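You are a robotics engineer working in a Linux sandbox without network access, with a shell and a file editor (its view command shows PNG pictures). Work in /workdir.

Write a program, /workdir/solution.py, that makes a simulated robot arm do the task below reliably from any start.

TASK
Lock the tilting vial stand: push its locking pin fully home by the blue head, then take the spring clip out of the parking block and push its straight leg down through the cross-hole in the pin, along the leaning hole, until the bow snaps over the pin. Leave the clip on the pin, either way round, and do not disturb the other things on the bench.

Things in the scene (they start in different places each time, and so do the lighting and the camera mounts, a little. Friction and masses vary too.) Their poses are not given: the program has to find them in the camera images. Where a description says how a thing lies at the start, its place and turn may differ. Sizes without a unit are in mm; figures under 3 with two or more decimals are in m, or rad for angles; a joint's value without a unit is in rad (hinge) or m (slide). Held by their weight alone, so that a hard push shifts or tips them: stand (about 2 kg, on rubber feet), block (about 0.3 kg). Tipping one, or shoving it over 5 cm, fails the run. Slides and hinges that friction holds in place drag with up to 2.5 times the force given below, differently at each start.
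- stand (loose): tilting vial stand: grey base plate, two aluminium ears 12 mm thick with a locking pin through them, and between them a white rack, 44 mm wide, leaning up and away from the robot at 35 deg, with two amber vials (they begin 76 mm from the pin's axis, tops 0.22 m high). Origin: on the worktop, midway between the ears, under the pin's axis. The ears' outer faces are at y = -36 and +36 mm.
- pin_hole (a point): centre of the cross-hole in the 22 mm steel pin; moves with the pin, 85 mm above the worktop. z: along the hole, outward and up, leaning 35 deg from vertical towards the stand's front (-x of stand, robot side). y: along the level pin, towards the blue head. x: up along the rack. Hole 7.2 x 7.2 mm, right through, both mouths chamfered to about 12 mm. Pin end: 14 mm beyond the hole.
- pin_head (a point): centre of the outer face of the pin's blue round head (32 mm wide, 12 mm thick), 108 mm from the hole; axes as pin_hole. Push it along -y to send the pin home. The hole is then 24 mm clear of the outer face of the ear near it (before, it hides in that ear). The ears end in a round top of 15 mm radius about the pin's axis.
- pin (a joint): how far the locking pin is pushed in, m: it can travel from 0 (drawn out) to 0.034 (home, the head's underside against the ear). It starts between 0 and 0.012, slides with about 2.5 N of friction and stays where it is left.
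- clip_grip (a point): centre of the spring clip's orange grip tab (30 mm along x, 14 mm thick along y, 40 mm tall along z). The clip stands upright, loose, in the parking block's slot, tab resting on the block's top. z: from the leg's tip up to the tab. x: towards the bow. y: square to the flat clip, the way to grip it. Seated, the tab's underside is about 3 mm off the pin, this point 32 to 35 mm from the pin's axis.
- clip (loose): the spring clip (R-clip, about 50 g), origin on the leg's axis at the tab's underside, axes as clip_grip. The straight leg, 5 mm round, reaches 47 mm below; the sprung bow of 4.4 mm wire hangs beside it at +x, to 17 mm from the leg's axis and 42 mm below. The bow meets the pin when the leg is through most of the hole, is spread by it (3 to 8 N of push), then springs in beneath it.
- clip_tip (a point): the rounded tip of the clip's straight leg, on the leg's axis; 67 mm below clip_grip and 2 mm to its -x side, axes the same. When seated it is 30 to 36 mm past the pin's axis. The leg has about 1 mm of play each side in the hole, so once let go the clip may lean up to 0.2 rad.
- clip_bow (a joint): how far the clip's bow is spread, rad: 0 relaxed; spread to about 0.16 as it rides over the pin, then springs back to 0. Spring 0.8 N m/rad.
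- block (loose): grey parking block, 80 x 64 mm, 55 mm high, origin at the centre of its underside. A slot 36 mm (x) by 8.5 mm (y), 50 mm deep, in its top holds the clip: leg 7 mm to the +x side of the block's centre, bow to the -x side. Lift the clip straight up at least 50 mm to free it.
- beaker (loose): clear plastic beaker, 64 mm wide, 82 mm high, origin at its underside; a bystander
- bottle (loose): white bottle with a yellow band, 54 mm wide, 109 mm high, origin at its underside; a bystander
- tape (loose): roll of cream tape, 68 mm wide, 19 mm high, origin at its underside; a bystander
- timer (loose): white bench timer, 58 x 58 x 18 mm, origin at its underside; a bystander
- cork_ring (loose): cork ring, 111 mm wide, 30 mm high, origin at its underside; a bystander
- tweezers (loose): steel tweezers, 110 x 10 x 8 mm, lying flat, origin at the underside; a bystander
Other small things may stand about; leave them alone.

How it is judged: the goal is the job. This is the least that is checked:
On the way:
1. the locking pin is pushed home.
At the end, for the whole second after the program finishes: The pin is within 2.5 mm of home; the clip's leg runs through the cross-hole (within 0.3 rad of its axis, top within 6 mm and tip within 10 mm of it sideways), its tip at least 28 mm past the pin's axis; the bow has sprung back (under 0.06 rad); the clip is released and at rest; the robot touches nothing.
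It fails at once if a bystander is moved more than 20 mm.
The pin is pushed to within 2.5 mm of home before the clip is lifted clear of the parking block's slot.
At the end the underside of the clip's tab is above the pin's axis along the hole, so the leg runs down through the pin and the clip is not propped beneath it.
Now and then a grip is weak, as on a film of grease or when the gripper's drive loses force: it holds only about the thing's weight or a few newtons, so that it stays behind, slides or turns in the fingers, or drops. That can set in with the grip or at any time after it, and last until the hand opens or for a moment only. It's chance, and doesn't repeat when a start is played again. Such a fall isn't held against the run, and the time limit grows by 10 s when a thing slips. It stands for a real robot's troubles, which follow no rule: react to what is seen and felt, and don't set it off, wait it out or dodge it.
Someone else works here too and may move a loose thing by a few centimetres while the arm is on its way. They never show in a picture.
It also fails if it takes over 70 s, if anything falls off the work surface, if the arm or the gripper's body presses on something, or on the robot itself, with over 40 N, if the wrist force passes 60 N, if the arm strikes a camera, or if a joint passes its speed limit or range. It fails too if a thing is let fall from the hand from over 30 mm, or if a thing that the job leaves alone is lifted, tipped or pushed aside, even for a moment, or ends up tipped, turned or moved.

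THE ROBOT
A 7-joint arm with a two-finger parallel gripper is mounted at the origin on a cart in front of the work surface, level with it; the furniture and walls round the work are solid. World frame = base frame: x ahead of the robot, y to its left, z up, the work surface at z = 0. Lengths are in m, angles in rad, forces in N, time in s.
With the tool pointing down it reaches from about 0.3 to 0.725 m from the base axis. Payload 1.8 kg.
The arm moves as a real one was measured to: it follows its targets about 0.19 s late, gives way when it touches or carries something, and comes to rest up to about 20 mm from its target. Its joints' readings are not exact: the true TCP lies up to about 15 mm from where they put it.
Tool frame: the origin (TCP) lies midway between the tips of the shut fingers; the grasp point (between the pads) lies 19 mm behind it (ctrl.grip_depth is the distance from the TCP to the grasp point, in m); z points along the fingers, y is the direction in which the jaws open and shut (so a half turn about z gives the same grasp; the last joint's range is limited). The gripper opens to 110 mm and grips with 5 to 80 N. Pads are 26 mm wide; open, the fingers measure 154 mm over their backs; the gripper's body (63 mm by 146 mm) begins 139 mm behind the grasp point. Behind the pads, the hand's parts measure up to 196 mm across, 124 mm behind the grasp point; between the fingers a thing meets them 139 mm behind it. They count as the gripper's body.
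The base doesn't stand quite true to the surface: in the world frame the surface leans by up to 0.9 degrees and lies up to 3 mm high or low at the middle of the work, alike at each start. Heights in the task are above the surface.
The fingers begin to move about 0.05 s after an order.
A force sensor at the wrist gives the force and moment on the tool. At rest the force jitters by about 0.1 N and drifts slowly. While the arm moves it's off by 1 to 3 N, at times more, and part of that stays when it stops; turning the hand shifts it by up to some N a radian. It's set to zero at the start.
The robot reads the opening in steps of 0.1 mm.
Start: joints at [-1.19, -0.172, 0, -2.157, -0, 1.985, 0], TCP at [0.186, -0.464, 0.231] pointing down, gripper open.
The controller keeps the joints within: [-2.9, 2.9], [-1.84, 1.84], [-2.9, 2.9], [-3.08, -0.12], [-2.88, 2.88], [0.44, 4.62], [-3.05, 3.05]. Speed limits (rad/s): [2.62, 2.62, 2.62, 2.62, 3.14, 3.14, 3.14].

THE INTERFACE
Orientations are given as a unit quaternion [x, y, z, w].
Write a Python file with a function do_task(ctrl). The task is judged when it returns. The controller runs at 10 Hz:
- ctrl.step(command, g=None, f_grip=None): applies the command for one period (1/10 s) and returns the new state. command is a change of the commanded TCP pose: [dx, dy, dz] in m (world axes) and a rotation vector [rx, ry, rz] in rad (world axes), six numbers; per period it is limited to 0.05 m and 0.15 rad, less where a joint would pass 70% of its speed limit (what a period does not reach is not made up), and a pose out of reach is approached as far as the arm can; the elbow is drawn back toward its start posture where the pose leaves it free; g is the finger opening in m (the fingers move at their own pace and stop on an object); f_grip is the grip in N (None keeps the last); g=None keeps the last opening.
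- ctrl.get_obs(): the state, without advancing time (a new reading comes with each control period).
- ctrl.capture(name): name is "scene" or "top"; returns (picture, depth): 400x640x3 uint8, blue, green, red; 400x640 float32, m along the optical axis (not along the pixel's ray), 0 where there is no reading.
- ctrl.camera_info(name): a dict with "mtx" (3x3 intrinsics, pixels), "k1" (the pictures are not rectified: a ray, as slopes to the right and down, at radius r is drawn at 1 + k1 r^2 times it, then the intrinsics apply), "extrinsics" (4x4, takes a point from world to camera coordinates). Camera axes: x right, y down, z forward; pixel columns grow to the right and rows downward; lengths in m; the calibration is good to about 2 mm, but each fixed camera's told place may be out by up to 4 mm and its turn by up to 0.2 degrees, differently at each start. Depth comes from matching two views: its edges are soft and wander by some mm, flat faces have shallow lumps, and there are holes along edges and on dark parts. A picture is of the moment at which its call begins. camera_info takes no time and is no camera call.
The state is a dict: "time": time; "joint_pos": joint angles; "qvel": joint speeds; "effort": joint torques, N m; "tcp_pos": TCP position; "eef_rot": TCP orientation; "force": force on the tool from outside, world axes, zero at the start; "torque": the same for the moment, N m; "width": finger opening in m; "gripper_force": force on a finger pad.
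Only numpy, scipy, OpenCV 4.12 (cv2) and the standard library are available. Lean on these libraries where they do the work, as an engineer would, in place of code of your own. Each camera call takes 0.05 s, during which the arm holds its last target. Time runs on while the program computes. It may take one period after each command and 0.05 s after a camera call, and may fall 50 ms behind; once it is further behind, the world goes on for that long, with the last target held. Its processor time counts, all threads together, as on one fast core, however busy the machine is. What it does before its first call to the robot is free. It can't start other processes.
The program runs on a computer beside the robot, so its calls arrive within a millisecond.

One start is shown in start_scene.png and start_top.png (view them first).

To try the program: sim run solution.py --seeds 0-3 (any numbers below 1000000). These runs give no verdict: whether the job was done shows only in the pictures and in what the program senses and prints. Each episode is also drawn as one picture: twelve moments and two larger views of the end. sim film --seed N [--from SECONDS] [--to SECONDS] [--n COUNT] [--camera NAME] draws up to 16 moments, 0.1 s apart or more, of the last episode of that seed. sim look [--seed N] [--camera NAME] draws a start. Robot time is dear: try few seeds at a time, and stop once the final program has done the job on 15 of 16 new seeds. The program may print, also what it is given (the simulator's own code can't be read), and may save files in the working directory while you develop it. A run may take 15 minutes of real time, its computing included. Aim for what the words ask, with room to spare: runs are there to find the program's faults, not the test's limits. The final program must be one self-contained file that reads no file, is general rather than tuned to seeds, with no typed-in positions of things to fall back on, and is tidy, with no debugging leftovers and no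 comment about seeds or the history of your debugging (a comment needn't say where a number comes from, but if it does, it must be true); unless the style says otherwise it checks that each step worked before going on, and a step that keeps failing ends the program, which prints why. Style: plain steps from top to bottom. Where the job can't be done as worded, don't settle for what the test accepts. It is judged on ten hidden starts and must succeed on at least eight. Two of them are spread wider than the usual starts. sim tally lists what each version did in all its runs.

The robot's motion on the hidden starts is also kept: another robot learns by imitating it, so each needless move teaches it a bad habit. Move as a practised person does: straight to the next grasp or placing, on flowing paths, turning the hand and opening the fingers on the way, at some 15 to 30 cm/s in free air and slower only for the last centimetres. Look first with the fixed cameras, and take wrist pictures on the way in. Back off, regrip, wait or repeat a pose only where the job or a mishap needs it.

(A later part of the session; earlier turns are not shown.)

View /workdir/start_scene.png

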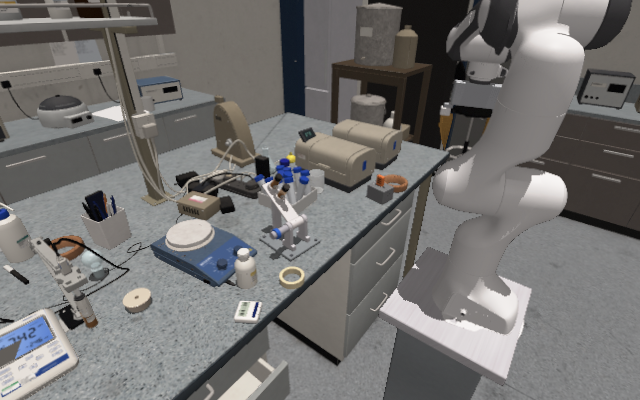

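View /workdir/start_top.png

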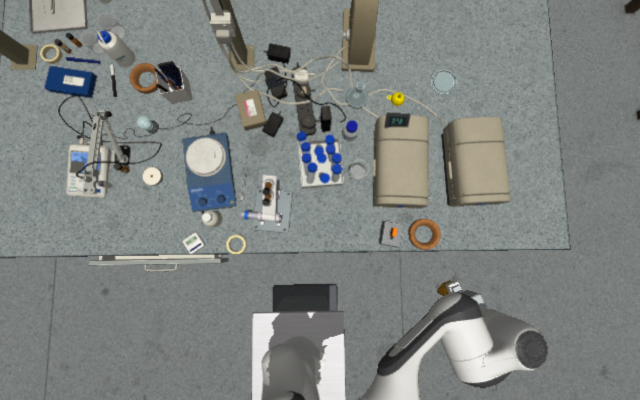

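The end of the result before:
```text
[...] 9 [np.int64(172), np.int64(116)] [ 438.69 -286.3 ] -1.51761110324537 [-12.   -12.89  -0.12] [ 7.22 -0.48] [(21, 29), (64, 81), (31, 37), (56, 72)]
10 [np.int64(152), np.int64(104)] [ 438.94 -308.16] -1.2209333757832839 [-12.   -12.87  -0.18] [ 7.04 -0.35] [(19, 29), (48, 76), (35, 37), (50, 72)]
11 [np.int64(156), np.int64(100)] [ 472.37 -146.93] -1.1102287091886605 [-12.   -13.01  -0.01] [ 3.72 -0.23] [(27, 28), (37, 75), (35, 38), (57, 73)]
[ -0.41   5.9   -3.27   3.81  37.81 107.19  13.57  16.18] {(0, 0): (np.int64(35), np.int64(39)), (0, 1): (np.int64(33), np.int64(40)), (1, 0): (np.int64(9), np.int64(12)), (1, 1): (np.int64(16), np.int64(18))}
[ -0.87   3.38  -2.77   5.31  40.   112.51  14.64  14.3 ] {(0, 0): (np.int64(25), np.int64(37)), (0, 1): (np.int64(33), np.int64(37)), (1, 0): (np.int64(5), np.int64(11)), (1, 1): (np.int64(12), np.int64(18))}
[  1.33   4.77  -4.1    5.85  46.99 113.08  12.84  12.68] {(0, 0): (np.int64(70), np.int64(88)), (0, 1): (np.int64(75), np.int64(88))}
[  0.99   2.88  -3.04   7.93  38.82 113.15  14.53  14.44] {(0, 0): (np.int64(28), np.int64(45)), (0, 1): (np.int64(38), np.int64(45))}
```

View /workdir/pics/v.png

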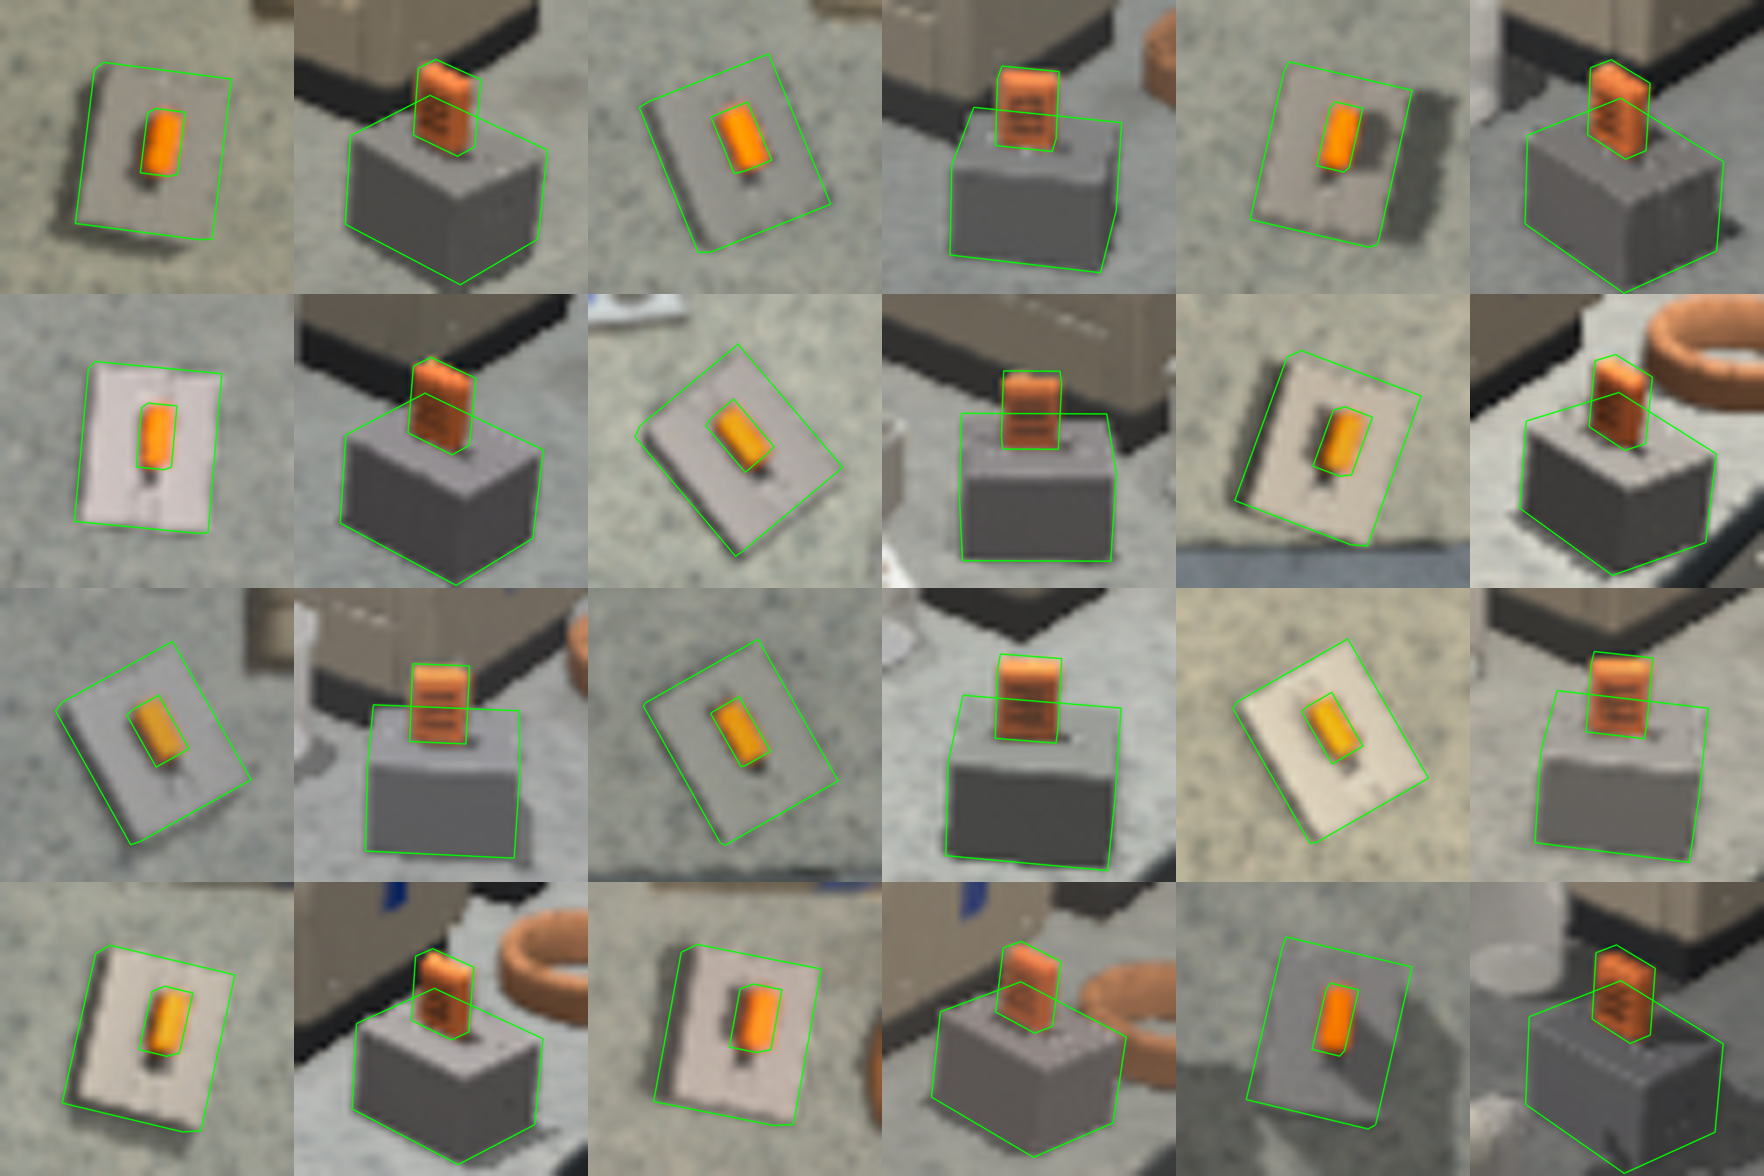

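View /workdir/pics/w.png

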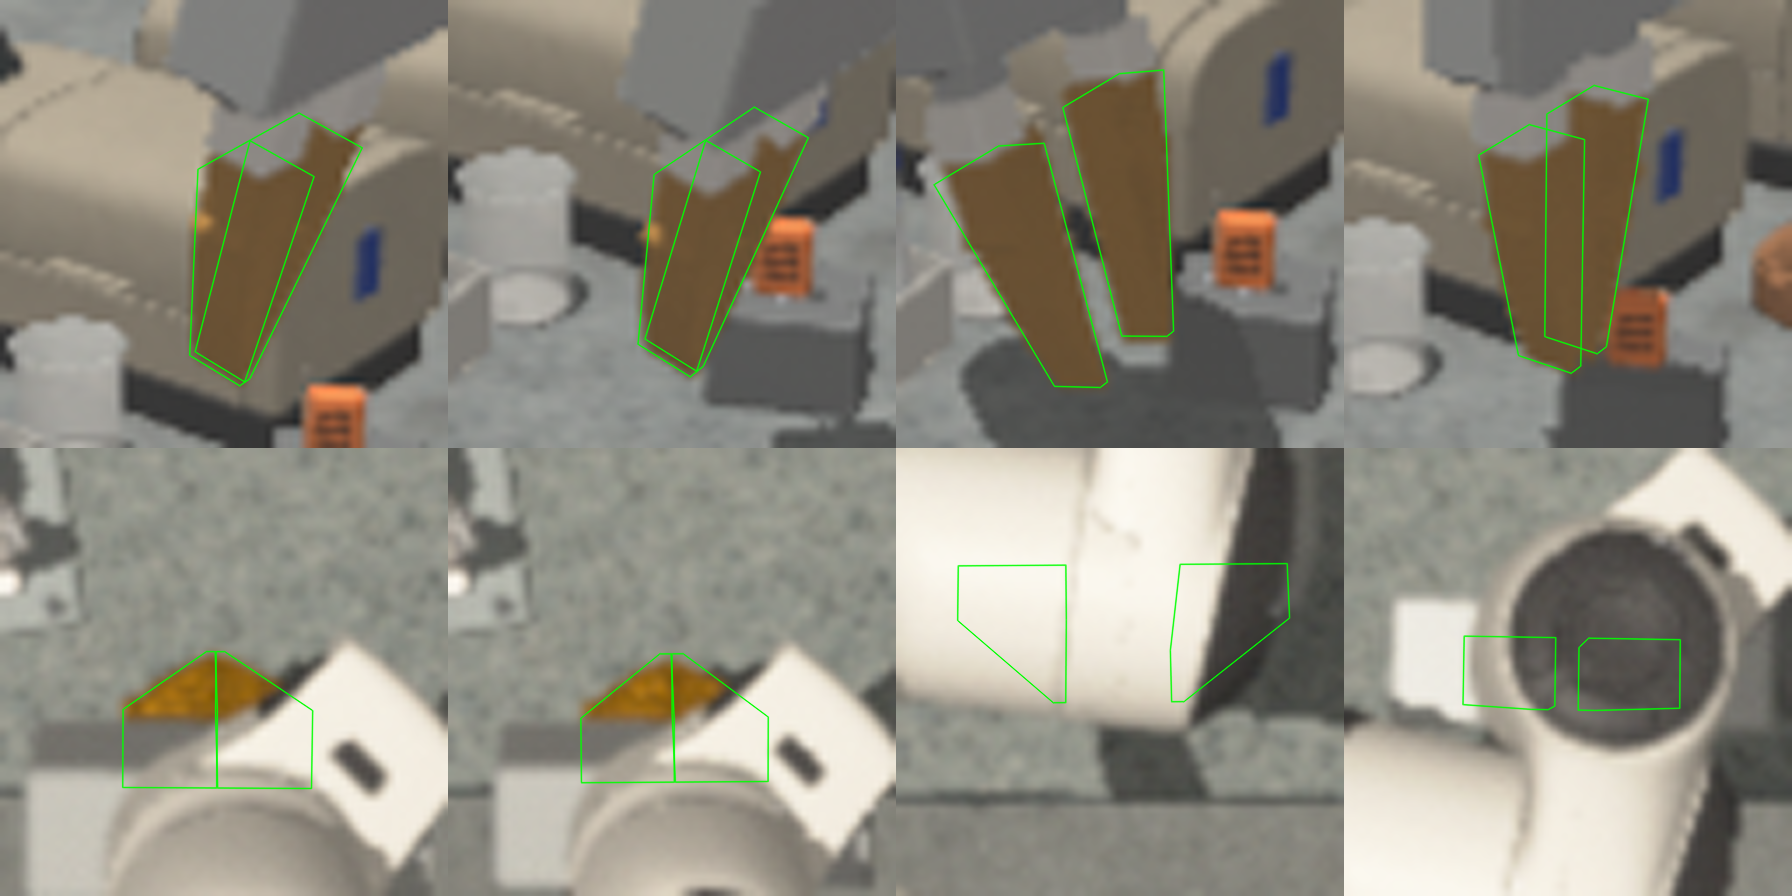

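```bash
cd /workdir; cat > dev/j.py <<'E'
import numpy as np, itertools
h=np.array([.05,.25,.43,.23,.04])
def run(ref,B,c,G,Ge,ki,band):
    q=v=0;cm=c+0.;f=0;I=c*.7;cm=I;hist=[0]*5;e=0;E=[];dt=.005
    for r in ref:
        f=np.clip(f+G*(r-hist[0])+Ge*e,-band,band);I+=ki*e
        hist=[r]+hist[:4];n=r+f+I
        for i in range(20):
            u=cm+(n-cm)*(i+1)/20-c;v+=dt*(150*(u-q)-20*v);v=np.sign(v)*max(abs(v)-dt*150*B,0);q+=v*dt
        cm=n;e=h@hist-q;E.append(e)
    return np.array(E)
def mj(a,b,n): s=np.arange(1,n+1)/n;return a+(b-a)*s*s*(3-2*s)
ref=np.r_[mj(0,-100,10),[-100]*4,mj(-100,-95,3),[-95]*5,np.linspace(-95,-60,20),[-60]*5,mj(-60,-64,3),[-64]*10]
R=[]
for G,Ge,ki,band in itertools.product((0,3,8,20),(0,.5,1,2),(.1,.2,.3,.4),(12,15,18,21)):
    s=[np.sqrt(np.mean(run(ref,B,c,G,Ge,ki,band)[10:]**2)) for B,c in((15,8),(20,-8),(25,8))];R.append((np.mean(s),np.round(s,1),G,Ge,ki,band))
R.sort(key=lambda r:r[0])
for r in R[:14]+[r for r in R if r[2]==0][:2]:print(r)
np.set_printoptions(precision=1,suppress=True,linewidth=200)
for B in(15,20,25):print(run(ref,B,8,*R[0][2:]))
E
python3 dev/j.py
```

```text
(np.float64(2.345702030241761), array([2.2, 2.3, 2.5]), 8, 0.5, 0.4, 21)
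(np.float64(2.347999371259925), array([2. , 2.1, 2.9]), 8, 1, 0.4, 18)
(np.float64(2.3764238345780395), array([2. , 2.2, 2.9]), 8, 0.5, 0.4, 18)
(np.float64(2.4064833183147623), array([2.2, 2.1, 2.9]), 8, 2, 0.4, 18)
(np.float64(2.435247670192347), array([2.4, 2.4, 2.4]), 8, 2, 0.4, 21)
(np.float64(2.4754033633021097), array([2.2, 2.3, 3. ]), 8, 0, 0.4, 18)
(np.float64(2.512246601432732), array([2.6, 2.5, 2.4]), 8, 1, 0.4, 21)
(np.float64(2.5284271244516474), array([2.5, 2.1, 3. ]), 20, 1, 0.4, 18)
(np.float64(2.555302280361723), array([2.6, 2.1, 3. ]), 20, 2, 0.4, 18)
(np.float64(2.574703432718669), array([1.9, 2.5, 3.3]), 8, 2, 0.4, 15)
(np.float64(2.597156011793741), array([2.7, 2.1, 3. ]), 20, 0.5, 0.4, 18)
(np.float64(2.605380387494874), array([1.9, 2.5, 3.4]), 8, 1, 0.4, 15)
(np.float64(2.6187902832484298), array([1.9, 2.5, 3.4]), 8, 0.5, 0.4, 15)
(np.float64(2.629601094839233), array([1.9, 2.5, 3.4]), 8, 0, 0.4, 15)
(np.float64(2.7546238544886896), array([2. , 2.5, 3.7]), 0, 2, 0.2, 15)
(np.float64(2.7855631959078573), array([2.7, 2.4, 3.3]), 0, 2, 0.2, 18)
[ 0.5  6.  11.  12.6 11.   7.5  3.3 -0.6 -3.9 -6.4 -8.  -7.7 -5.5 -2.7 -1.7 -1.3 -0.9 -2.7 -3.  -2.6 -2.5 -2.5 -2.5 -2.5 -2.9 -2.7 -1.9 -0.9 -0.1  0.4  0.6  0.5  0.3  0.1 -0.  -0.1 -0.1 -0.1 -0.1
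 -0.   0.   0.   0.3  0.8  1.1  0.9  0.5  0.4  0.1 -0.6  0.4  1.2  1.2  1.2  1.2  1.2  1.2  1.2  1.2  1.2]
[ 0.   3.1  6.9  8.8  8.5  6.4  3.4  0.1 -3.  -5.7 -7.5 -7.5 -5.6 -2.9 -1.9 -1.4 -0.2  1.4  2.6  3.   2.3  0.5 -1.3 -2.5 -3.2 -2.9 -1.8 -0.7  0.1  0.5  0.6  0.5  0.3  0.1 -0.1 -0.1 -0.1 -0.1 -0.
 -0.   0.   0.   0.3  0.8  1.1  0.9  0.5  0.4  0.1 -0.9 -2.2 -3.2 -3.5 -2.8 -0.8  1.4  2.5  2.5  2.5  2.5]
[-0.1  0.6  2.9  4.9  5.7  5.1  3.2  0.6 -2.2 -5.  -7.1 -7.3 -5.6 -3.  -2.1 -1.6 -0.4  1.3  2.4  2.8  2.9  2.9  2.9  3.   3.   2.5  1.6  0.6 -0.1 -0.5 -0.6 -0.5 -0.3 -0.1  0.1  0.1  0.1  0.1  0.
  0.  -0.  -0.   0.2  0.8  1.   0.9  0.5  0.4  0.1 -0.9 -2.2 -3.2 -3.5 -3.5 -3.5 -3.5 -3.  -1.4  0.2  1.1]
```

```bash
cd /workdir; cat > solution.py <<'E'
"""Lock the tilting vial stand: push its pin home, then secure the pin with the spring clip.

Everything is located by fitting outlines of simple solids to the two fixed cameras' pictures.
The fingers are located in the same pictures, which cancels the errors of the cameras' places
and of the joint readings. Poses are 4x4 matrices; units are m, rad, N and s.
"""
import itertools
from collections import deque, namedtuple

import cv2
import numpy as np
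from scipy.spatial.transform import Rotation

cv2.setNumThreads(1)


class Failed(Exception):
    """A step of the job could not be done."""


# ---------------------------------------------------------------- geometry

def shift(x=0.0, y=0.0, z=0.0):
    pose = np.eye(4)
    pose[:3, 3] = x, y, z
    return pose


def turn(x=0.0, y=0.0, z=0.0):
    pose = np.eye(4)
    pose[:3, :3] = cv2.Rodrigues(np.array([x, y, z], float))[0]
    return pose


def place(pose, points):
    return np.asarray(points) @ pose[:3, :3].T + pose[:3, 3]


def gap(pose, goal):
    """The move from pose to goal: a shift and a rotation vector, in world axes."""
    return np.r_[goal[:3, 3] - pose[:3, 3], Rotation.from_matrix(goal[:3, :3] @ pose[:3, :3].T).as_rotvec()]


def moved(pose, move):
    new = turn(*move[3:]) @ pose
    new[:3, 3] = pose[:3, 3] + move[:3]
    return new


def limited(vector, length):
    return vector * min(1.0, length / max(np.linalg.norm(vector), 1e-12))


def box(xs, ys, zs):
    return np.array(list(itertools.product(xs, ys, zs)), float)


def rod(a, b, radius):
    a, b = np.array(a, float), np.array(b, float)
    u, v = np.linalg.svd((b - a)[None])[2][1:]
    angles = np.linspace(0, 2 * np.pi, 16, endpoint=False)[:, None]
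    ring = radius * (np.cos(angles) * u + np.sin(angles) * v)
    return np.vstack([a + ring, b + ring])


# ---------------------------------------------------------------- the things' shapes

LEAN = np.radians(35)
PIN_HEIGHT, PIN_TRAVEL, PIN_RADIUS = 0.085, 0.034, 0.011
HEAD_HOME = 0.048                                     # y of the head's face with the pin home
RACK = shift(z=PIN_HEIGHT) @ turn(y=-LEAN)            # in the stand's frame
HOLE = RACK @ shift(y=-0.060)                         # the same, with the pin home
TAB_IN_BLOCK = shift(x=0.005, z=0.075) @ turn(z=np.pi)
TIP = shift(x=-0.002, z=-0.067)                       # in the clip's frame (the tab's centre)
HAND_DOWN = turn(x=np.pi)
HALF_TURN = turn(z=np.pi)

# How a part stands out from its surroundings, as weights of blue, green and red.
TINTS = {"blue": (1, 0, -1), "orange": (0, -1, 1), "amber": (-1, 0, 1),
         "light": (0.33, 0.33, 0.33), "dark": (-0.33, -0.33, -0.33), "grey": (0.33, 0.33, 0.33)}

# A convex solid. It counts with `weight` in a fit, except where the parts named in `behind` cover it.
Part = namedtuple("Part", "corners tint weight behind", defaults=("grey", 0, ()))

UPPER_STAND = ("head", "boss", "rack", "hub", "vials")
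STAND = {
    "head": Part(rod([0, HEAD_HOME - 0.012, PIN_HEIGHT], [0, HEAD_HOME, PIN_HEIGHT], 0.016), "blue", 3, ("boss",)),
    "boss": Part(rod([0, HEAD_HOME, PIN_HEIGHT], [0, HEAD_HOME + 0.01, PIN_HEIGHT], 0.010)),
    "hub": Part(rod([0, -0.036, PIN_HEIGHT], [0, 0.036, PIN_HEIGHT], 0.015)),
    "rack": Part(place(RACK, box([0, 0.156], [-0.022, 0.022], [-0.003, -0.001])), "light", 1, ("hub", "vials")),
    "vials": Part(place(RACK, box([0.082, 0.141], [-0.01, 0.01], [0, 0.068]))),
    "plate": Part(box([-0.0455, 0.1048], [-0.062, 0.062], [0, 0.007]), "grey", 0.5, UPPER_STAND),
    **{f"cap {x}": Part(place(RACK, rod([x, 0, 0.0547], [x, 0, 0.0677], 0.0102)), "dark", 1)
       for x in (0.0924, 0.1306)},
    **{f"screw {x} {y}": Part(rod([x, y, 0.0065], [x, y, 0.0075], 0.0045), "dark", 2, UPPER_STAND)
       for x in (-0.0326, 0.0968) for y in (-0.052, 0.052)},
}
TAB = box([-0.015, 0.015], [-0.007, 0.007], [-0.020, 0.020])
BLOCK = {
    "body": Part(box([-0.04, 0.04], [-0.032, 0.032], [0, 0.055]), "grey", 1, ("tab", "top")),
    "top": Part(box([-0.04, 0.04], [-0.032, 0.032], [0.055]), "grey", 1, ("tab",)),
}
FINGER = np.vstack([box([-0.0133, 0.0133], [0, 0.0055], [0]), box([-0.0133, 0.0133], [0, 0.042], [-0.112])])

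# Heights that a thing shows from above, (x, y, height) in its own frame.
STAND_RELIEF = np.vstack([
    box([0], np.arange(-0.028, 0.05, 0.014), [0.097]), box([0.03], [-0.012, 0, 0.012], [0.112]),
    box([0.06, 0.08], [0], [0.195]), box([0.115], [-0.012, 0, 0.012], [0.175]),
    box([0.035, 0.06, 0.09, 0.12], [-0.04, 0.04], [0.01]), box([-0.03], [-0.03, 0, 0.03], [0.01])])
BLOCK_RELIEF = np.vstack([
    box([-0.031, 0, 0.031], [-0.023, 0.023], [0.055]), box([-0.031, 0.031], [0], [0.055]),
    box([-0.003, 0.003], [0], [0.08]), box([-0.05, 0.05], [-0.026, 0, 0.026], [0]),
    box([-0.034, 0, 0.034], [-0.042, 0.042], [0])])


def placed(pose, parts):
    return {name: part._replace(corners=place(pose, part.corners)) for name, part in parts.items()}


def stand_parts(pose, drawn_out):
    parts = placed(pose, STAND)
    parts.update(placed(pose @ shift(y=drawn_out), {name: STAND[name] for name in ("head", "boss")}))
    return parts


def hand_parts(view, hand, width, clip=None):
    """The two fingers, and the tab if it is between them."""
    side = np.sign((view.eye - hand[:3, 3]) @ hand[:3, 1])
    finger = FINGER + [0, width / 2, 0]
    tab = () if clip is None else ("tab",)
    parts = {"near": Part(place(hand, finger * [1, side, 1]), "amber", 1, ("far",) + tab),
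             "far": Part(place(hand, finger * [1, -side, 1]), "amber", 1, ("near",) + tab)}
    if clip is not None:
        parts["tab"] = Part(place(clip, TAB), "orange", 2, ("near",))
    return parts


# ---------------------------------------------------------------- pictures

class View:
    """One picture, with its camera's geometry and the hand's reported pose at that moment."""

    def __init__(self, info, picture, depth, correction, hand):
        self.axes = info["extrinsics"][:3, :3]
        self.eye = correction - self.axes.T @ info["extrinsics"][:3, 3]
        self.focal, self.centre, self.k1 = info["mtx"][0, 0], info["mtx"][:2, 2], info["k1"]
        self.picture, self.depth, self.hand = picture.astype(np.float32), depth, hand

    def project(self, points):
        local = (points - self.eye) @ self.axes.T
        slope = local[..., :2] / local[..., 2:]
        return self.centre + self.focal * slope * (1 + self.k1 * (slope ** 2).sum(-1, keepdims=True))

    def cloud(self):
        rows, cols = np.nonzero(self.depth)
        drawn = (np.c_[cols, rows] - self.centre) / self.focal
        slope = drawn / (1 + self.k1 * (drawn ** 2).sum(1, keepdims=True))
        return self.eye + (np.c_[slope, np.ones(len(slope))] * self.depth[rows, cols, None]) @ self.axes

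    def edges(self, part, covers, reach):
        """Look for the part's edge within `reach` pixels of each unhidden point of its outline.

        Returns the points (as blends of the part's corners), their normals, the edge's place
        along each normal, and a weight that grows with the edge's contrast.
        """
        pixels = self.project(part.corners)
        first = cv2.convexHull(pixels.astype(np.float32), returnPoints=False)[:, 0]
        second = np.roll(first, -1)
        sides = pixels[second] - pixels[first]
        lengths = np.linalg.norm(sides, axis=1)
        ends = np.cumsum(lengths)
        along = np.arange(0.5, ends[-1])
        side = np.searchsorted(ends, along)
        share = ((ends[side] - along) / lengths[side])[:, None]
        blend = share * np.eye(len(pixels))[first[side]] + (1 - share) * np.eye(len(pixels))[second[side]]
        normal = sides[side, ::-1] * [1, -1] / lengths[side, None]
        at = blend @ pixels

        def across(image, steps, how):
            line = at[:, None] + np.asarray(steps)[:, None] * normal[:, None]
            return cv2.remap(image, line.astype(np.float32), None, how)

        depth = across(self.depth, [-1, 1, 2.5], cv2.INTER_NEAREST)
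        own_depth = (blend @ part.corners - self.eye) @ self.axes[2]
        seen = ~((depth > 0) & (depth < own_depth[:, None] - 0.04)).any(1)
        for cover in covers:
            outline = cv2.convexHull(self.project(cover.corners).astype(np.float32))
            seen &= np.array([cv2.pointPolygonTest(outline, point, True) for point in at.tolist()]) < -1

        steps = np.arange(-reach - 1, reach + 1.01, 0.25)
        profile = across(self.picture, steps, cv2.INTER_CUBIC) @ np.float32(TINTS[part.tint])
        drop, steps = profile[:, :-6] - profile[:, 6:], steps[3:-3]
        if part.tint == "grey":
            drop = np.abs(drop)
        before, middle, after, steps = drop[:, :-2], drop[:, 1:-1], drop[:, 2:], steps[1:-1]
        peaks = middle * (middle >= np.maximum(before, after))
        best = np.argmax(peaks * np.exp(-0.5 * (steps / reach) ** 2), axis=1)
        a, b, c, contrast = (v[np.arange(len(at)), best] for v in (before, middle, after, peaks))
        offset = steps[best] + np.clip(0.125 * (c - a) / np.maximum(2 * b - a - c, 1e-3), -0.25, 0.25)
        weight = part.weight * np.clip((contrast - 6) / 24, 0, 1)
        return blend[seen], normal[seen], (np.sum(at * normal, 1) + offset)[seen], weight[seen]


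def fit(views, model, spread, reaches):
    """Fit model(view, parameters), a dict of parts, to the pictures.

    The parameters start from zero and are expected within about `spread` of it. Returns them,
    and for each part the share of its unhidden outline that lies on an edge.
    """
    spread = np.array(spread, float)
    scaled = np.zeros(len(spread))
    for reach in reaches:
        found = []
        for view in views:
            parts = model(view, scaled * spread)
            found += [(view, name, *view.edges(part, [parts[n] for n in part.behind], reach))
                      for name, part in parts.items() if part.weight]

        def misfit(trial):
            models = {view: model(view, trial * spread) for view in views}
            return np.concatenate([np.sum(blend @ view.project(models[view][name].corners) * normal, 1) - edge
                                   for view, name, blend, normal, edge, _ in found])

        weight = np.concatenate([f[5] for f in found])
        error = misfit(scaled)
        slopes = np.stack([(misfit(scaled + d) - error) / 0.01 for d in 0.01 * np.eye(len(spread))], 1)
        change = np.zeros(len(spread))
        for _ in range(8):
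            weighted = slopes.T * weight / (1 + ((error + slopes @ change) / (0.3 * reach)) ** 2) ** 2
            change = -np.linalg.solve(weighted @ slopes + np.eye(len(spread)), weighted @ error + scaled)
        scaled += change
    hit = (np.abs(error + slopes @ change) < 0.8) & (weight > 0)
    names = np.concatenate([[f[1]] * len(f[5]) for f in found])
    support = {f[1]: hit[names == f[1]].sum() / max(np.sum(names == f[1]), 8) for f in found}
    support["all"] = hit.sum() / max(len(hit), 30)
    return scaled * spread, support


WIDE, NARROW = (5, 4, 3, 2, 1.5), (3, 2, 1.5)         # edge search ranges of a fit's rounds, pixels
CELL, MAP_CORNER, MAP_SHAPE = 0.004, np.array([0.28, -0.6]), (130, 280)


class Eyes:
    """The two cameras, and what they have shown of the bench."""

    def __init__(self, ctrl, arm):
        self.ctrl, self.arm = ctrl, arm
        self.correction = {"scene": np.zeros(3), "top": np.zeros(3)}
        self.plane = self.stand = self.drawn_out = self.block = self.clip = None

    def look(self, cameras=("scene", "top")):
        return [View(self.ctrl.camera_info(name), *self.ctrl.capture(name), self.correction[name],
                     self.arm.reported(after=0.05 * i)) for i, name in enumerate(cameras)]

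    def on_worktop(self, x, y, yaw):
        return shift(x, y, self.plane @ [x, y, 1]) @ turn(self.plane[1], -self.plane[0]) @ turn(z=yaw)

    def survey(self):
        """Find the worktop, the stand and the block, and bring the two cameras to agree."""
        scene, top = views = self.look()
        points = np.vstack([view.cloud()[::7] for view in views])
        points = points[(np.abs(points - [0.6, 0, 0]) < [0.3, 0.6, 0.025]).all(1)]
        terms, flat = np.c_[points[:, :2], np.ones(len(points))], slice(None)
        for tolerance in (0.012, 0.010, 0.008, 0.008):
            self.plane = np.linalg.lstsq(terms[flat], points[flat, 2], rcond=None)[0]
            flat = np.abs(terms @ self.plane - points[:, 2]) < tolerance

        heights = self.height_map([top])
        guess = self.search(heights, STAND_RELIEF, np.arange(-np.pi, np.pi, 0.07))
        p, support = fit(views, lambda view, p: stand_parts(
            shift(*p[:3] - p[5:] * (view is scene)) @ guess @ turn(z=p[3]), 0.03 + p[4]),
            [0.01, 0.01, 0.005, 0.1, 0.006, 0.004, 0.004, 0.004], (5,) + WIDE)
        print('stand',support['all'],support['head'],p)
        if support["all"] < 0.4:
            raise Failed("the stand is not to be seen")
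        self.stand, self.drawn_out = shift(*p[:3]) @ guess @ turn(z=p[3]), 0.03 + p[4]
        self.correction["scene"] = p[5:]
        scene.eye += p[5:]
        self.plane[2] += self.stand[2, 3] - self.plane @ [*self.stand[:2, 3], 1]
        self.find_block(views, heights)

    def height_map(self, views):
        points = np.vstack([view.cloud() for view in views])
        height = points[:, 2] - points[:, :2] @ self.plane[:2] - self.plane[2]
        cells = np.round((points[:, :2] - MAP_CORNER) / CELL).astype(int)
        keep = ((cells >= 0) & (cells < MAP_SHAPE)).all(1) & (height > -0.03) & (height < 0.24)
        heights = np.full(MAP_SHAPE, -1, np.float32)
        np.maximum.at(heights, tuple(cells[keep].T), height[keep].astype(np.float32))
        return np.where(heights > -1, heights, cv2.dilate(heights, np.ones((3, 3))))

    def search(self, heights, relief, yaws, near=None):
        """The pose on the worktop at which the relief best matches the height map."""
        pad = 40
        padded = np.pad(heights, pad, constant_values=-1)
        costs = {h: np.where(padded < -0.5, 0.7, np.minimum(np.abs(padded - h) / 0.025, 1)).astype(np.float32)
                 for h in set(relief[:, 2])}
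        spots = MAP_CORNER + CELL * np.stack(np.indices(MAP_SHAPE), -1)
        barred = np.zeros(MAP_SHAPE) if near is None else np.linalg.norm(spots - near[:2, 3], axis=2) > 0.08
        best = []
        for yaw in yaws:
            cost = np.float32(barred) * len(relief)
            cells = np.round(place(turn(z=yaw), relief)[:, :2] / CELL).astype(int) + pad
            for (i, j), h in zip(cells, relief[:, 2]):
                cost += costs[h][i:i + MAP_SHAPE[0], j:j + MAP_SHAPE[1]]
            best.append((cost.min(), *spots[np.unravel_index(cost.argmin(), MAP_SHAPE)], yaw))
        return self.on_worktop(*min(best)[1:])

    def fit_block(self, views, guess, reaches):
        """Returns the tab's support, and the poses of the block and of the clip in it."""
        def poses(p):
            block = shift(*p[:3]) @ guess @ turn(z=p[3])
            return block, block @ shift(x=p[4], z=0.075)

        def model(view, p):
            block, tab = poses(p)
            return {**placed(block, BLOCK), "tab": Part(place(tab, TAB), "orange", 2)}

        p, support = fit(views, model, [0.01, 0.01, 0.002, 0.15, 0.006], reaches)
        block, tab = poses(p)
        print('block',support,p)
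        return support["all"] * support["tab"], block, tab @ HALF_TURN if p[4] > 0 else tab

    def find_block(self, views, heights):
        guess = self.search(heights, BLOCK_RELIEF, np.arange(-np.pi / 2, np.pi / 2, 0.1), self.block)
        support, self.block, self.clip = max(
            (self.fit_block(views, guess @ turn(z=yaw), WIDE) for yaw in (0, np.pi / 2)), key=lambda f: f[0])
        if support < 0.3:
            raise Failed("the clip is not to be seen in its block")

    def track_stand(self, views):
        guess, out = self.stand, self.drawn_out
        p, support = fit(views, lambda view, p: stand_parts(guess @ shift(*p[:2]) @ turn(z=p[2]), out + p[3]),
                         [0.005, 0.005, 0.05, 0.005], NARROW)
        print('track',support['all'],support['head'],p)
        self.stand, self.drawn_out = guess @ shift(*p[:2]) @ turn(z=p[2]), out + p[3]

    def find_hand(self, views, spread, reaches):
        arm = self.arm
        p, support = fit(views, lambda view, p: hand_parts(view, shift(*arm.offset + p) @ view.hand, arm.width),
                         [spread] * 3, reaches)
        print('hand',support,arm.offset+p)
        arm.offset = arm.offset + p

    def find_held_clip(self, views, held):
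        arm = self.arm
        def model(view, p):
            hand = shift(*arm.offset + p[:3]) @ view.hand
            return hand_parts(view, hand, arm.width, hand @ held @ shift(x=p[3], z=p[4]) @ turn(y=p[5]))
        p, support = fit(views, model, [0.003] * 3 + [0.002, 0.002, 0.02], NARROW)
        print('held',support,arm.offset+p[:3],p[3:])
        arm.offset = arm.offset + p[:3]
        return held @ shift(x=p[3], z=p[4]) @ turn(y=p[5])


# ---------------------------------------------------------------- the arm

PERIOD = 0.1
LINKS = [(0, 0.333, 0), (0, 0, -1), (0, 0.316, 1), (0.0825, 0, 1), (-0.0825, 0.384, -1), (0, 0, 1), (0.088, 0, 1)]
LAG = np.array([0.05, 0.25, 0.43, 0.23, 0.04])        # share of a move made in each period after its order
STICTION = np.array([0.002, 0.021, 0.002, 0.017, 0.006, 0.020, 0.020])   # error at which a joint starts, rad
LEVER = np.array([1, 1, 1, 0.25, 0.25, 0.25])         # weighs turns against shifts
FAST, ACCELERATION = 0.28, 0.6


class Arm:
    """Moves the hand along smooth paths and makes up for the joints' friction."""

    def __init__(self, ctrl):
        self.ctrl, self.obs = ctrl, ctrl.get_obs()
        self.offset = np.zeros(3)                     # the TCP as the cameras see it, less its reading
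        self.target = self.command = self.reported()
        self.history = deque([self.target] * len(LAG), len(LAG))
        self.velocity = np.zeros(6)
        self.friction, self.trim = np.zeros(7), np.zeros(7)
        self.opening = self.grip = None
        self.tare = np.zeros(3)

    @property
    def width(self):
        return self.obs["width"]

    @property
    def force(self):
        return self.obs["force"] - self.tare

    @property
    def pose(self):
        return shift(*self.offset) @ self.reported()

    def reported(self, after=0.0):
        pose = shift(*self.obs["tcp_pos"]) @ turn(*Rotation.from_quat(self.obs["eef_rot"]).as_rotvec())
        return moved(pose, self.jacobian() @ self.obs["qvel"] * after)

    def jacobian(self):
        frame, columns = np.eye(4), []
        for (a, d, twist), angle in zip(LINKS, self.obs["joint_pos"]):
            frame = frame @ turn(x=twist * np.pi / 2) @ shift(x=a, z=d) @ turn(z=angle)
            columns.append(np.r_[np.cross(frame[:3, 2], self.obs["tcp_pos"] - frame[:3, 3]), frame[:3, 2]])
        return np.array(columns).T

    def step(self, velocity):
        """Advance the target by one period."""
        self.velocity = velocity
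        jacobian, now = self.jacobian(), self.reported()
        inverse = np.linalg.pinv(jacobian)
        error = np.clip(inverse @ (LAG @ [gap(now, past) for past in self.history]), -0.008, 0.008)
        self.friction = np.clip(self.friction + 8 * inverse @ velocity * PERIOD + 0.7 * error, -STICTION, STICTION)
        self.trim = np.clip(self.trim + 0.35 * error / (1 + (np.linalg.norm(velocity * LEVER) / 0.06) ** 2), -0.1, 0.1)
        self.target = moved(self.target, velocity * PERIOD)
        self.history.appendleft(self.target)
        order = gap(self.command, moved(self.target, jacobian @ (self.friction + self.trim)))
        order = np.r_[limited(order[:3], 0.05), limited(order[3:], 0.15)]
        self.command = moved(self.command, order)
        self.obs = self.ctrl.step(order, self.opening, self.grip)
        self.ctrl.note(self)

    def toward(self, goal, speed):
        """One period of a straight move that brakes to end at the goal. Returns the way left."""
        way = gap(self.target, shift(*-self.offset) @ goal) * LEVER
        distance, change = np.linalg.norm(way), ACCELERATION * PERIOD
        pace = min(speed, np.sqrt(1.5 * ACCELERATION * distance + change ** 2 / 4) - change / 2 + 0.01)
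        velocity = self.velocity * LEVER
        velocity = velocity + limited(limited(way / PERIOD, pace) - velocity, change)
        self.step(velocity / LEVER)
        return np.linalg.norm(way - velocity * PERIOD)

    def go(self, goal, speed=FAST, within=0.0005):
        """Move to the goal; with a wide `within` the hand flows on into the next move."""
        while self.toward(goal, speed) > within:
            pass

    def hold(self, periods):
        for _ in range(periods):
            self.step(np.zeros(6))


# ---------------------------------------------------------------- the job

def facing(pose, direction):
    """The pose or its half turn about z, whichever has x nearer to the direction."""
    return pose if pose[:3, 0] @ direction > 0 else pose @ HALF_TURN


def leaning(angle):
    """The hand pointing down, its wrist leaning back along -x."""
    return turn(y=-angle) @ HAND_DOWN


def do_task(ctrl):
    arm = Arm(ctrl)
    eyes = Eyes(ctrl, arm)
    eyes.survey()
    reach = np.linalg.norm((eyes.stand @ HOLE)[:2, 3])
    lean = np.radians(np.interp(reach, [0.38, 0.47], [10, 25]))
    print(eyes.stand[:3,3],np.degrees(lean),eyes.drawn_out)

    def at(x, y, z):
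        return eyes.stand @ shift(x, y, PIN_HEIGHT + z) @ leaning(lean)

    arm.opening = 0.0
    y0=HEAD_HOME+eyes.drawn_out+0.035
    arm.go(at(-0.05, 0, 0.08), within=0.06)
    arm.go(at(-0.02, y0, 0.055), within=0.015)
    views = eyes.look()
    eyes.track_stand(views)
    eyes.find_hand(views, 0.008, WIDE)
    arm.go(at(0.002, y0, -0.007), 0.15, 0.005)
    arm.hold(3)
    eyes.find_hand(eyes.look(), 0.004, NARROW)
    arm.tare = arm.obs["force"]
    while arm.toward(at(0.002, HEAD_HOME-0.005, -0.007), 0.03)>0.001:
        f=arm.force @ eyes.stand[:3, 1];y=(np.linalg.inv(eyes.stand)@arm.pose)[:3,3]
        print('push',y*1e3,arm.force)
        if f > 9: break
    arm.go(at(-0.02, HEAD_HOME+0.04, 0.05), 0.15,0.02)
    arm.go(at(-0.04, -0.02, 0.08), within=0.04)
    eyes.drawn_out=0
    eyes.track_stand(eyes.look())

    def grasp():
        return facing(eyes.clip, [1, 0, 0]) @ leaning(lean - LEAN) @ shift(z=0.019-0.012)
    arm.opening = 0.05
    arm.go(shift(z=0.05) @ grasp(), within=0.015)
    views=eyes.look()
    eyes.fit_block(views,eyes.block,NARROW)
    eyes.find_hand(views, 0.004, WIDE)
    arm.go(grasp(), 0.12)
    arm.hold(2)
    arm.opening, arm.grip = 0.0, 40
    arm.hold(4)
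    print(arm.width, arm.obs['gripper_force'],arm.force)
    held = np.linalg.inv(arm.pose) @ eyes.clip
    print(held)
    eyes.look()
    square = np.linalg.inv(leaning(lean-LEAN))
    angle = np.arctan2(held[0,2],-held[2,2])
    held = shift(held[0,3],0,held[2,3]) @ facing(HAND_DOWN @ turn(y=angle), held[:3,0])
    print(held)
    arm.go(shift(z=0.075) @ arm.pose, 0.15, 0.015)
    held=eyes.find_held_clip(eyes.look(),held)

    def tip_at(z):
        return facing(eyes.stand @ HOLE @ shift(z=z), (arm.pose @ held)[:3, 0]) @ np.linalg.inv(held @ TIP)
    arm.go(tip_at(0.05), within=0.02)
    arm.go(tip_at(0.025), 0.08)
    arm.hold(2)
    for _ in range(2):
        views=eyes.look()
        eyes.track_stand(views)
        held=eyes.find_held_clip(views,held)
        arm.go(tip_at(0.022),0.05)
        arm.hold(2)
    arm.tare = arm.obs["force"]
    H=eyes.stand@HOLE
    while arm.toward(tip_at(-0.04),0.02)>0.001:
        f=arm.force@H[:3,:3]
        print('ins',(np.linalg.inv(H)@arm.pose@held@TIP)[:3,3]*1e3,f)
        if np.linalg.norm(f)>12:break
    for _ in range(4):
        arm.hold(1)
        print('ins',(np.linalg.inv(H)@arm.pose@held@TIP)[:3,3]*1e3,arm.force@H[:3,:3])
    eyes.look()
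    arm.opening=0.034
    arm.hold(3)
    arm.go(arm.pose@shift(z=-0.07),0.15)
    eyes.look()
E
cat > dev/rec.py <<'E'
import numpy as np, pickle, traceback, time
np.set_printoptions(suppress=True,precision=4,linewidth=200,legacy='1.25')
ns={};exec(compile(open('/workdir/solution.py').read(),'solution.py','exec'),ns)
class P:
    def __init__(s,c): s.c=c;s.log=[];s.caps=[];s.grip_depth=c.grip_depth
    def get_obs(s): return s.c.get_obs()
    def camera_info(s,n): return s.c.camera_info(n)
    def step(s,*a): o=s.c.step(*a);s.log.append(dict(a=a,o=o));return o
    def note(s,arm): s.log[-1].update(target=arm.target,cmd=arm.command,off=arm.offset,trim=arm.trim,fr=arm.friction)
    def capture(s,n): r=s.c.capture(n);s.caps.append((n,len(s.log),r));return r
def do_task(ctrl):
    p=P(ctrl)
    try: ns['do_task'](p)
    except Exception: traceback.print_exc();print(traceback.format_exc())
    I={n:ctrl.camera_info(n) for n in('top','scene')};tag='%05d'%(abs(I['top']['extrinsics'][0,3])*1e7%1e5)
    pickle.dump((p.log,p.caps,I),open(f'/workdir/data/r{tag}.pkl','wb'));print('tag',tag)
E
sim run dev/rec.py --seeds 0
```

```text
seed 0: ran (20.05 s, 0.25 s of it while the program computed)
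  peaks (forces smoothed over 0.04 s; joint_speed as a share of its limit): {'wrist_N': 20.58, 'joint_speed': 0.34}
  printed:
    stand 0.8369384359400999 0.8666666666666667 [-0.0049 -0.0058  0.0002 -0.0664 -0.0002  0.0058  0.0042  0.0014]
    block {'body': 0.9310344827586207, 'top': 0.6992481203007519, 'tab': 0.9701492537313433, 'all': 0.8217054263565892} [ 0.0022 -0.0011 -0.0042 -0.046   0.0063]
    block {'body': 0.44680851063829785, 'top': 0.38461538461538464, 'tab': 0.4838709677419355, 'all': 0.4225941422594142} [ 0.001  -0.0024 -0.0008 -0.0287  0.009 ]
    [0.4791 0.0862 0.0047] 25.0 0.02983571617446066
    track 0.8158783783783784 0.8666666666666667 [ 0.      0.0001 -0.001  -0.0001]
    hand {'near': 0.8035714285714286, 'far': 0.921875, 'all': 0.8666666666666667} [-0.0001 -0.002  -0.0038]
    hand {'near': 0.6530612244897959, 'far': 0.8135593220338984, 'all': 0.7407407407407407} [-0.0006 -0.0039 -0.0034]
    push [ -0.1227 118.0715  81.5572] [0.6538 0.6042 0.7302]
    push [  0.5509 116.27    81.7932] [0.1794 0.0432 1.5159]
    push [ -0.8829 110.6635  79.4026] [ 0.3814 -0.0433  0.8988]
    push [ -5.0416 103.3064  74.3497] [ 0.6211 -0.7561  0.8218]
    push [-8.1265 97.5562 70.8328] [ 0.7509 -0.3839  0.562 ]
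    push [-9.1917 94.0171 69.8761] [ 0.2819 -0.3885  0.1949]
    push [-8.8547 93.074  70.6528] [-0.2669  0.6488  0.1654]
    push [-7.86   93.1609 72.0697] [0.0775 0.4894 0.5203]
    push [-6.2122 92.4304 73.8408] [-1.0529  1.4431  1.2199]
    push [-4.3259 91.689  75.7701] [-1.4726  2.1214  1.2162]
    push [-2.4355 90.763  77.6636] [-1.7045  2.6865  1.4549]
    push [-0.4409 88.5474 79.4577] [-1.244   3.096   1.7977]
    push [ 1.3733 84.9447 80.9079] [-1.4695  2.283   1.7904]
    push [ 2.4733 80.4495 81.6386] [-1.6388  2.3424  2.2435]
    push [ 2.6983 75.6239 81.6114] [-1.5999  2.8733  2.5441]
    push [ 2.7305 71.1145 81.4663] [-1.8182  3.095   2.7549]
    push [ 2.709  67.0319 81.3511] [-1.922   2.5971  3.7867]
    push [ 2.757  64.2606 81.429 ] [-3.3411  6.5373  3.4292]
    push [ 2.5221 64.3456 81.5791] [-1.4104  6.3352  2.3253]
    push [ 2.4612 64.3118 81.5751] [-1.6159  7.0373  2.477 ]
    push [ 2.5119 64.1743 81.4313] [-2.5277  8.3999  3.4554]
    push [ 2.5425 63.8374 81.3413] [-2.6945  9.1677  4.3287]
    track 0.8228070175438597 0.9210526315789473 [ 0.0019 -0.0096  0.0248  0.0052]
    block {'body': 0.6326530612244898, 'top': 0.56, 'tab': 1.0, 'all': 0.696969696969697} [ 0.      0.0007 -0.0001  0.0042  0.0059]
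    hand {'near': 0.7727272727272727, 'far': 0.868421052631579, 'all': 0.8170731707317073} [ 0.0043 -0.     -0.0055]
    0.01218 39.79128789156675 [0.3632 0.5391 1.0425]
    [[-0.9879 -0.011  -0.1547 -0.0095]
     [-0.0138  0.9998  0.0172 -0.0047]
     [ 0.1545  0.0191 -0.9878  0.0017]
     [ 0.      0.      0.      1.    ]]
    [[-0.988  -0.     -0.1548 -0.0095]
     [-0.      1.     -0.      0.    ]
     [ 0.1548 -0.     -0.988   0.0017]
     [ 0.      0.      0.      1.    ]]
    held {'near': 0.7419354838709677, 'far': 0.896551724137931, 'tab': 0.23076923076923078, 'all': 0.6395348837209303} [ 0.0049 -0.0002 -0.0047] [-0.0003  0.0002 -0.0003]
    track 0.8274111675126904 0.8372093023255814 [-0.      0.     -0.0009  0.    ]
    held {'near': 0.7413793103448276, 'far': 0.85, 'tab': 0.2608695652173913, 'all': 0.6463414634146342} [ 0.0011  0.0019 -0.008 ] [-0.0008 -0.0004  0.0006]
    track 0.8441330998248686 0.8604651162790697 [-0.      0.0001 -0.0007 -0.    ]
    held {'near': 0.7936507936507936, 'far': 0.8125, 'tab': 0.34782608695652173, 'all': 0.6820809248554913} [ 0.0007  0.0033 -0.0081] [-0.0002 -0.     -0.0005]
    ins [ 6.2672 -1.2064 23.5976] [-0.1621 -0.0089 -0.1954]
    ins [ 2.5436 -0.1805 21.1555] [-0.1328 -0.2797 -0.629 ]
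    ins [-1.3522  1.353  18.5717] [-0.1563 -0.6785 -0.6215]
    ins [-4.2825  2.4703 16.2432] [-0.3034  0.0725 -0.5095]
    ins [-4.8972  2.6297 14.2949] [-0.3356 -0.0527 -0.9948]
    ins [-3.964   2.1745 12.6971] [-0.3013 -0.0142 -0.5699]
    ins [-2.1702  1.4545 11.3874] [-0.0565 -0.0548 -0.2815]
    ins [ 0.1554  0.6438 10.2743] [-0.6653 -0.5143 -0.6372]
    ins [ 2.4567 -0.0255  9.2108] [-0.5385  0.0168 -0.4978]
    ins [ 3.8103 -0.4349  7.8934] [-0.2975  0.2157 -0.2259]
    ins [ 4.0082 -0.5555  6.1438] [-0.1764  0.1315 -0.3756]
    ins [ 3.2332 -0.5025  3.9456] [-0.1265 -0.0187 -0.5624]
    ins [ 1.8881 -0.3677  1.4229] [-0.1818 -0.498  -0.3697]
    ins [ 0.3326 -0.2004 -1.2638] [-0.2425 -0.0879 -0.1163]
    ins [-1.1561 -0.0616 -3.9509] [-0.2625 -0.638  -0.5802]
    ins [-2.354   0.0252 -6.4912] [ 0.0316 -0.2634 -1.0323]
    ins [-3.235   0.0847 -8.8189] [ 0.0285  0.0365 -0.8828]
    ins [ -3.4715   0.073  -10.7013] [-0.6511  0.147   4.9298]
    ins [ -0.9531  -0.2093 -11.519 ] [ 0.2675 -0.1095 -0.2659]
    ins [  0.0923  -0.1151 -13.0145] [ 0.4587 -0.3486 -0.1922]
    ins [  1.2346  -0.1012 -14.8195] [ 0.4251 -0.263   0.1749]
    ins [  2.1619  -0.0815 -16.8699] [ 0.531  -0.3221 -0.1889]
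    ins [  2.6715  -0.0865 -19.1531] [ 0.3603 -0.3499  0.0778]
    ins [  2.8222  -0.1172 -21.5944] [ 0.9706 -0.2365 -0.6753]
    ins [  2.6368  -0.1257 -24.0219] [ 0.6999 -0.0539  1.0827]
    ins [  2.7204  -0.1559 -25.7199] [0.2611 0.239  4.6718]
    ins [  2.7555  -0.1544 -26.4433] [0.1464 0.164  5.8785]
    ins [  2.7875  -0.0481 -26.9494] [ 0.1026 -0.2928  7.1743]
    ins [  2.8851  -0.1328 -27.5552] [-0.2743 -0.034  11.3854]
    ins [  3.0182  -0.0231 -28.0206] [-0.8014 -0.1992 14.0386]
    ins [  3.1077  -0.0803 -28.4526] [-1.7652  0.251  17.1006]
    ins [  3.2393   0.104  -28.626 ] [-2.0045 -0.194  17.9366]
    ins [  3.3935   0.2198 -28.7058] [-2.3896 -0.7538 18.5454]
    ins [  3.6869   0.4124 -28.7806] [-3.0177 -1.1893 19.0972]
    tag 39109
seed 0 drawn, picture: /workdir/pics/film_14_0.png
1 run
```

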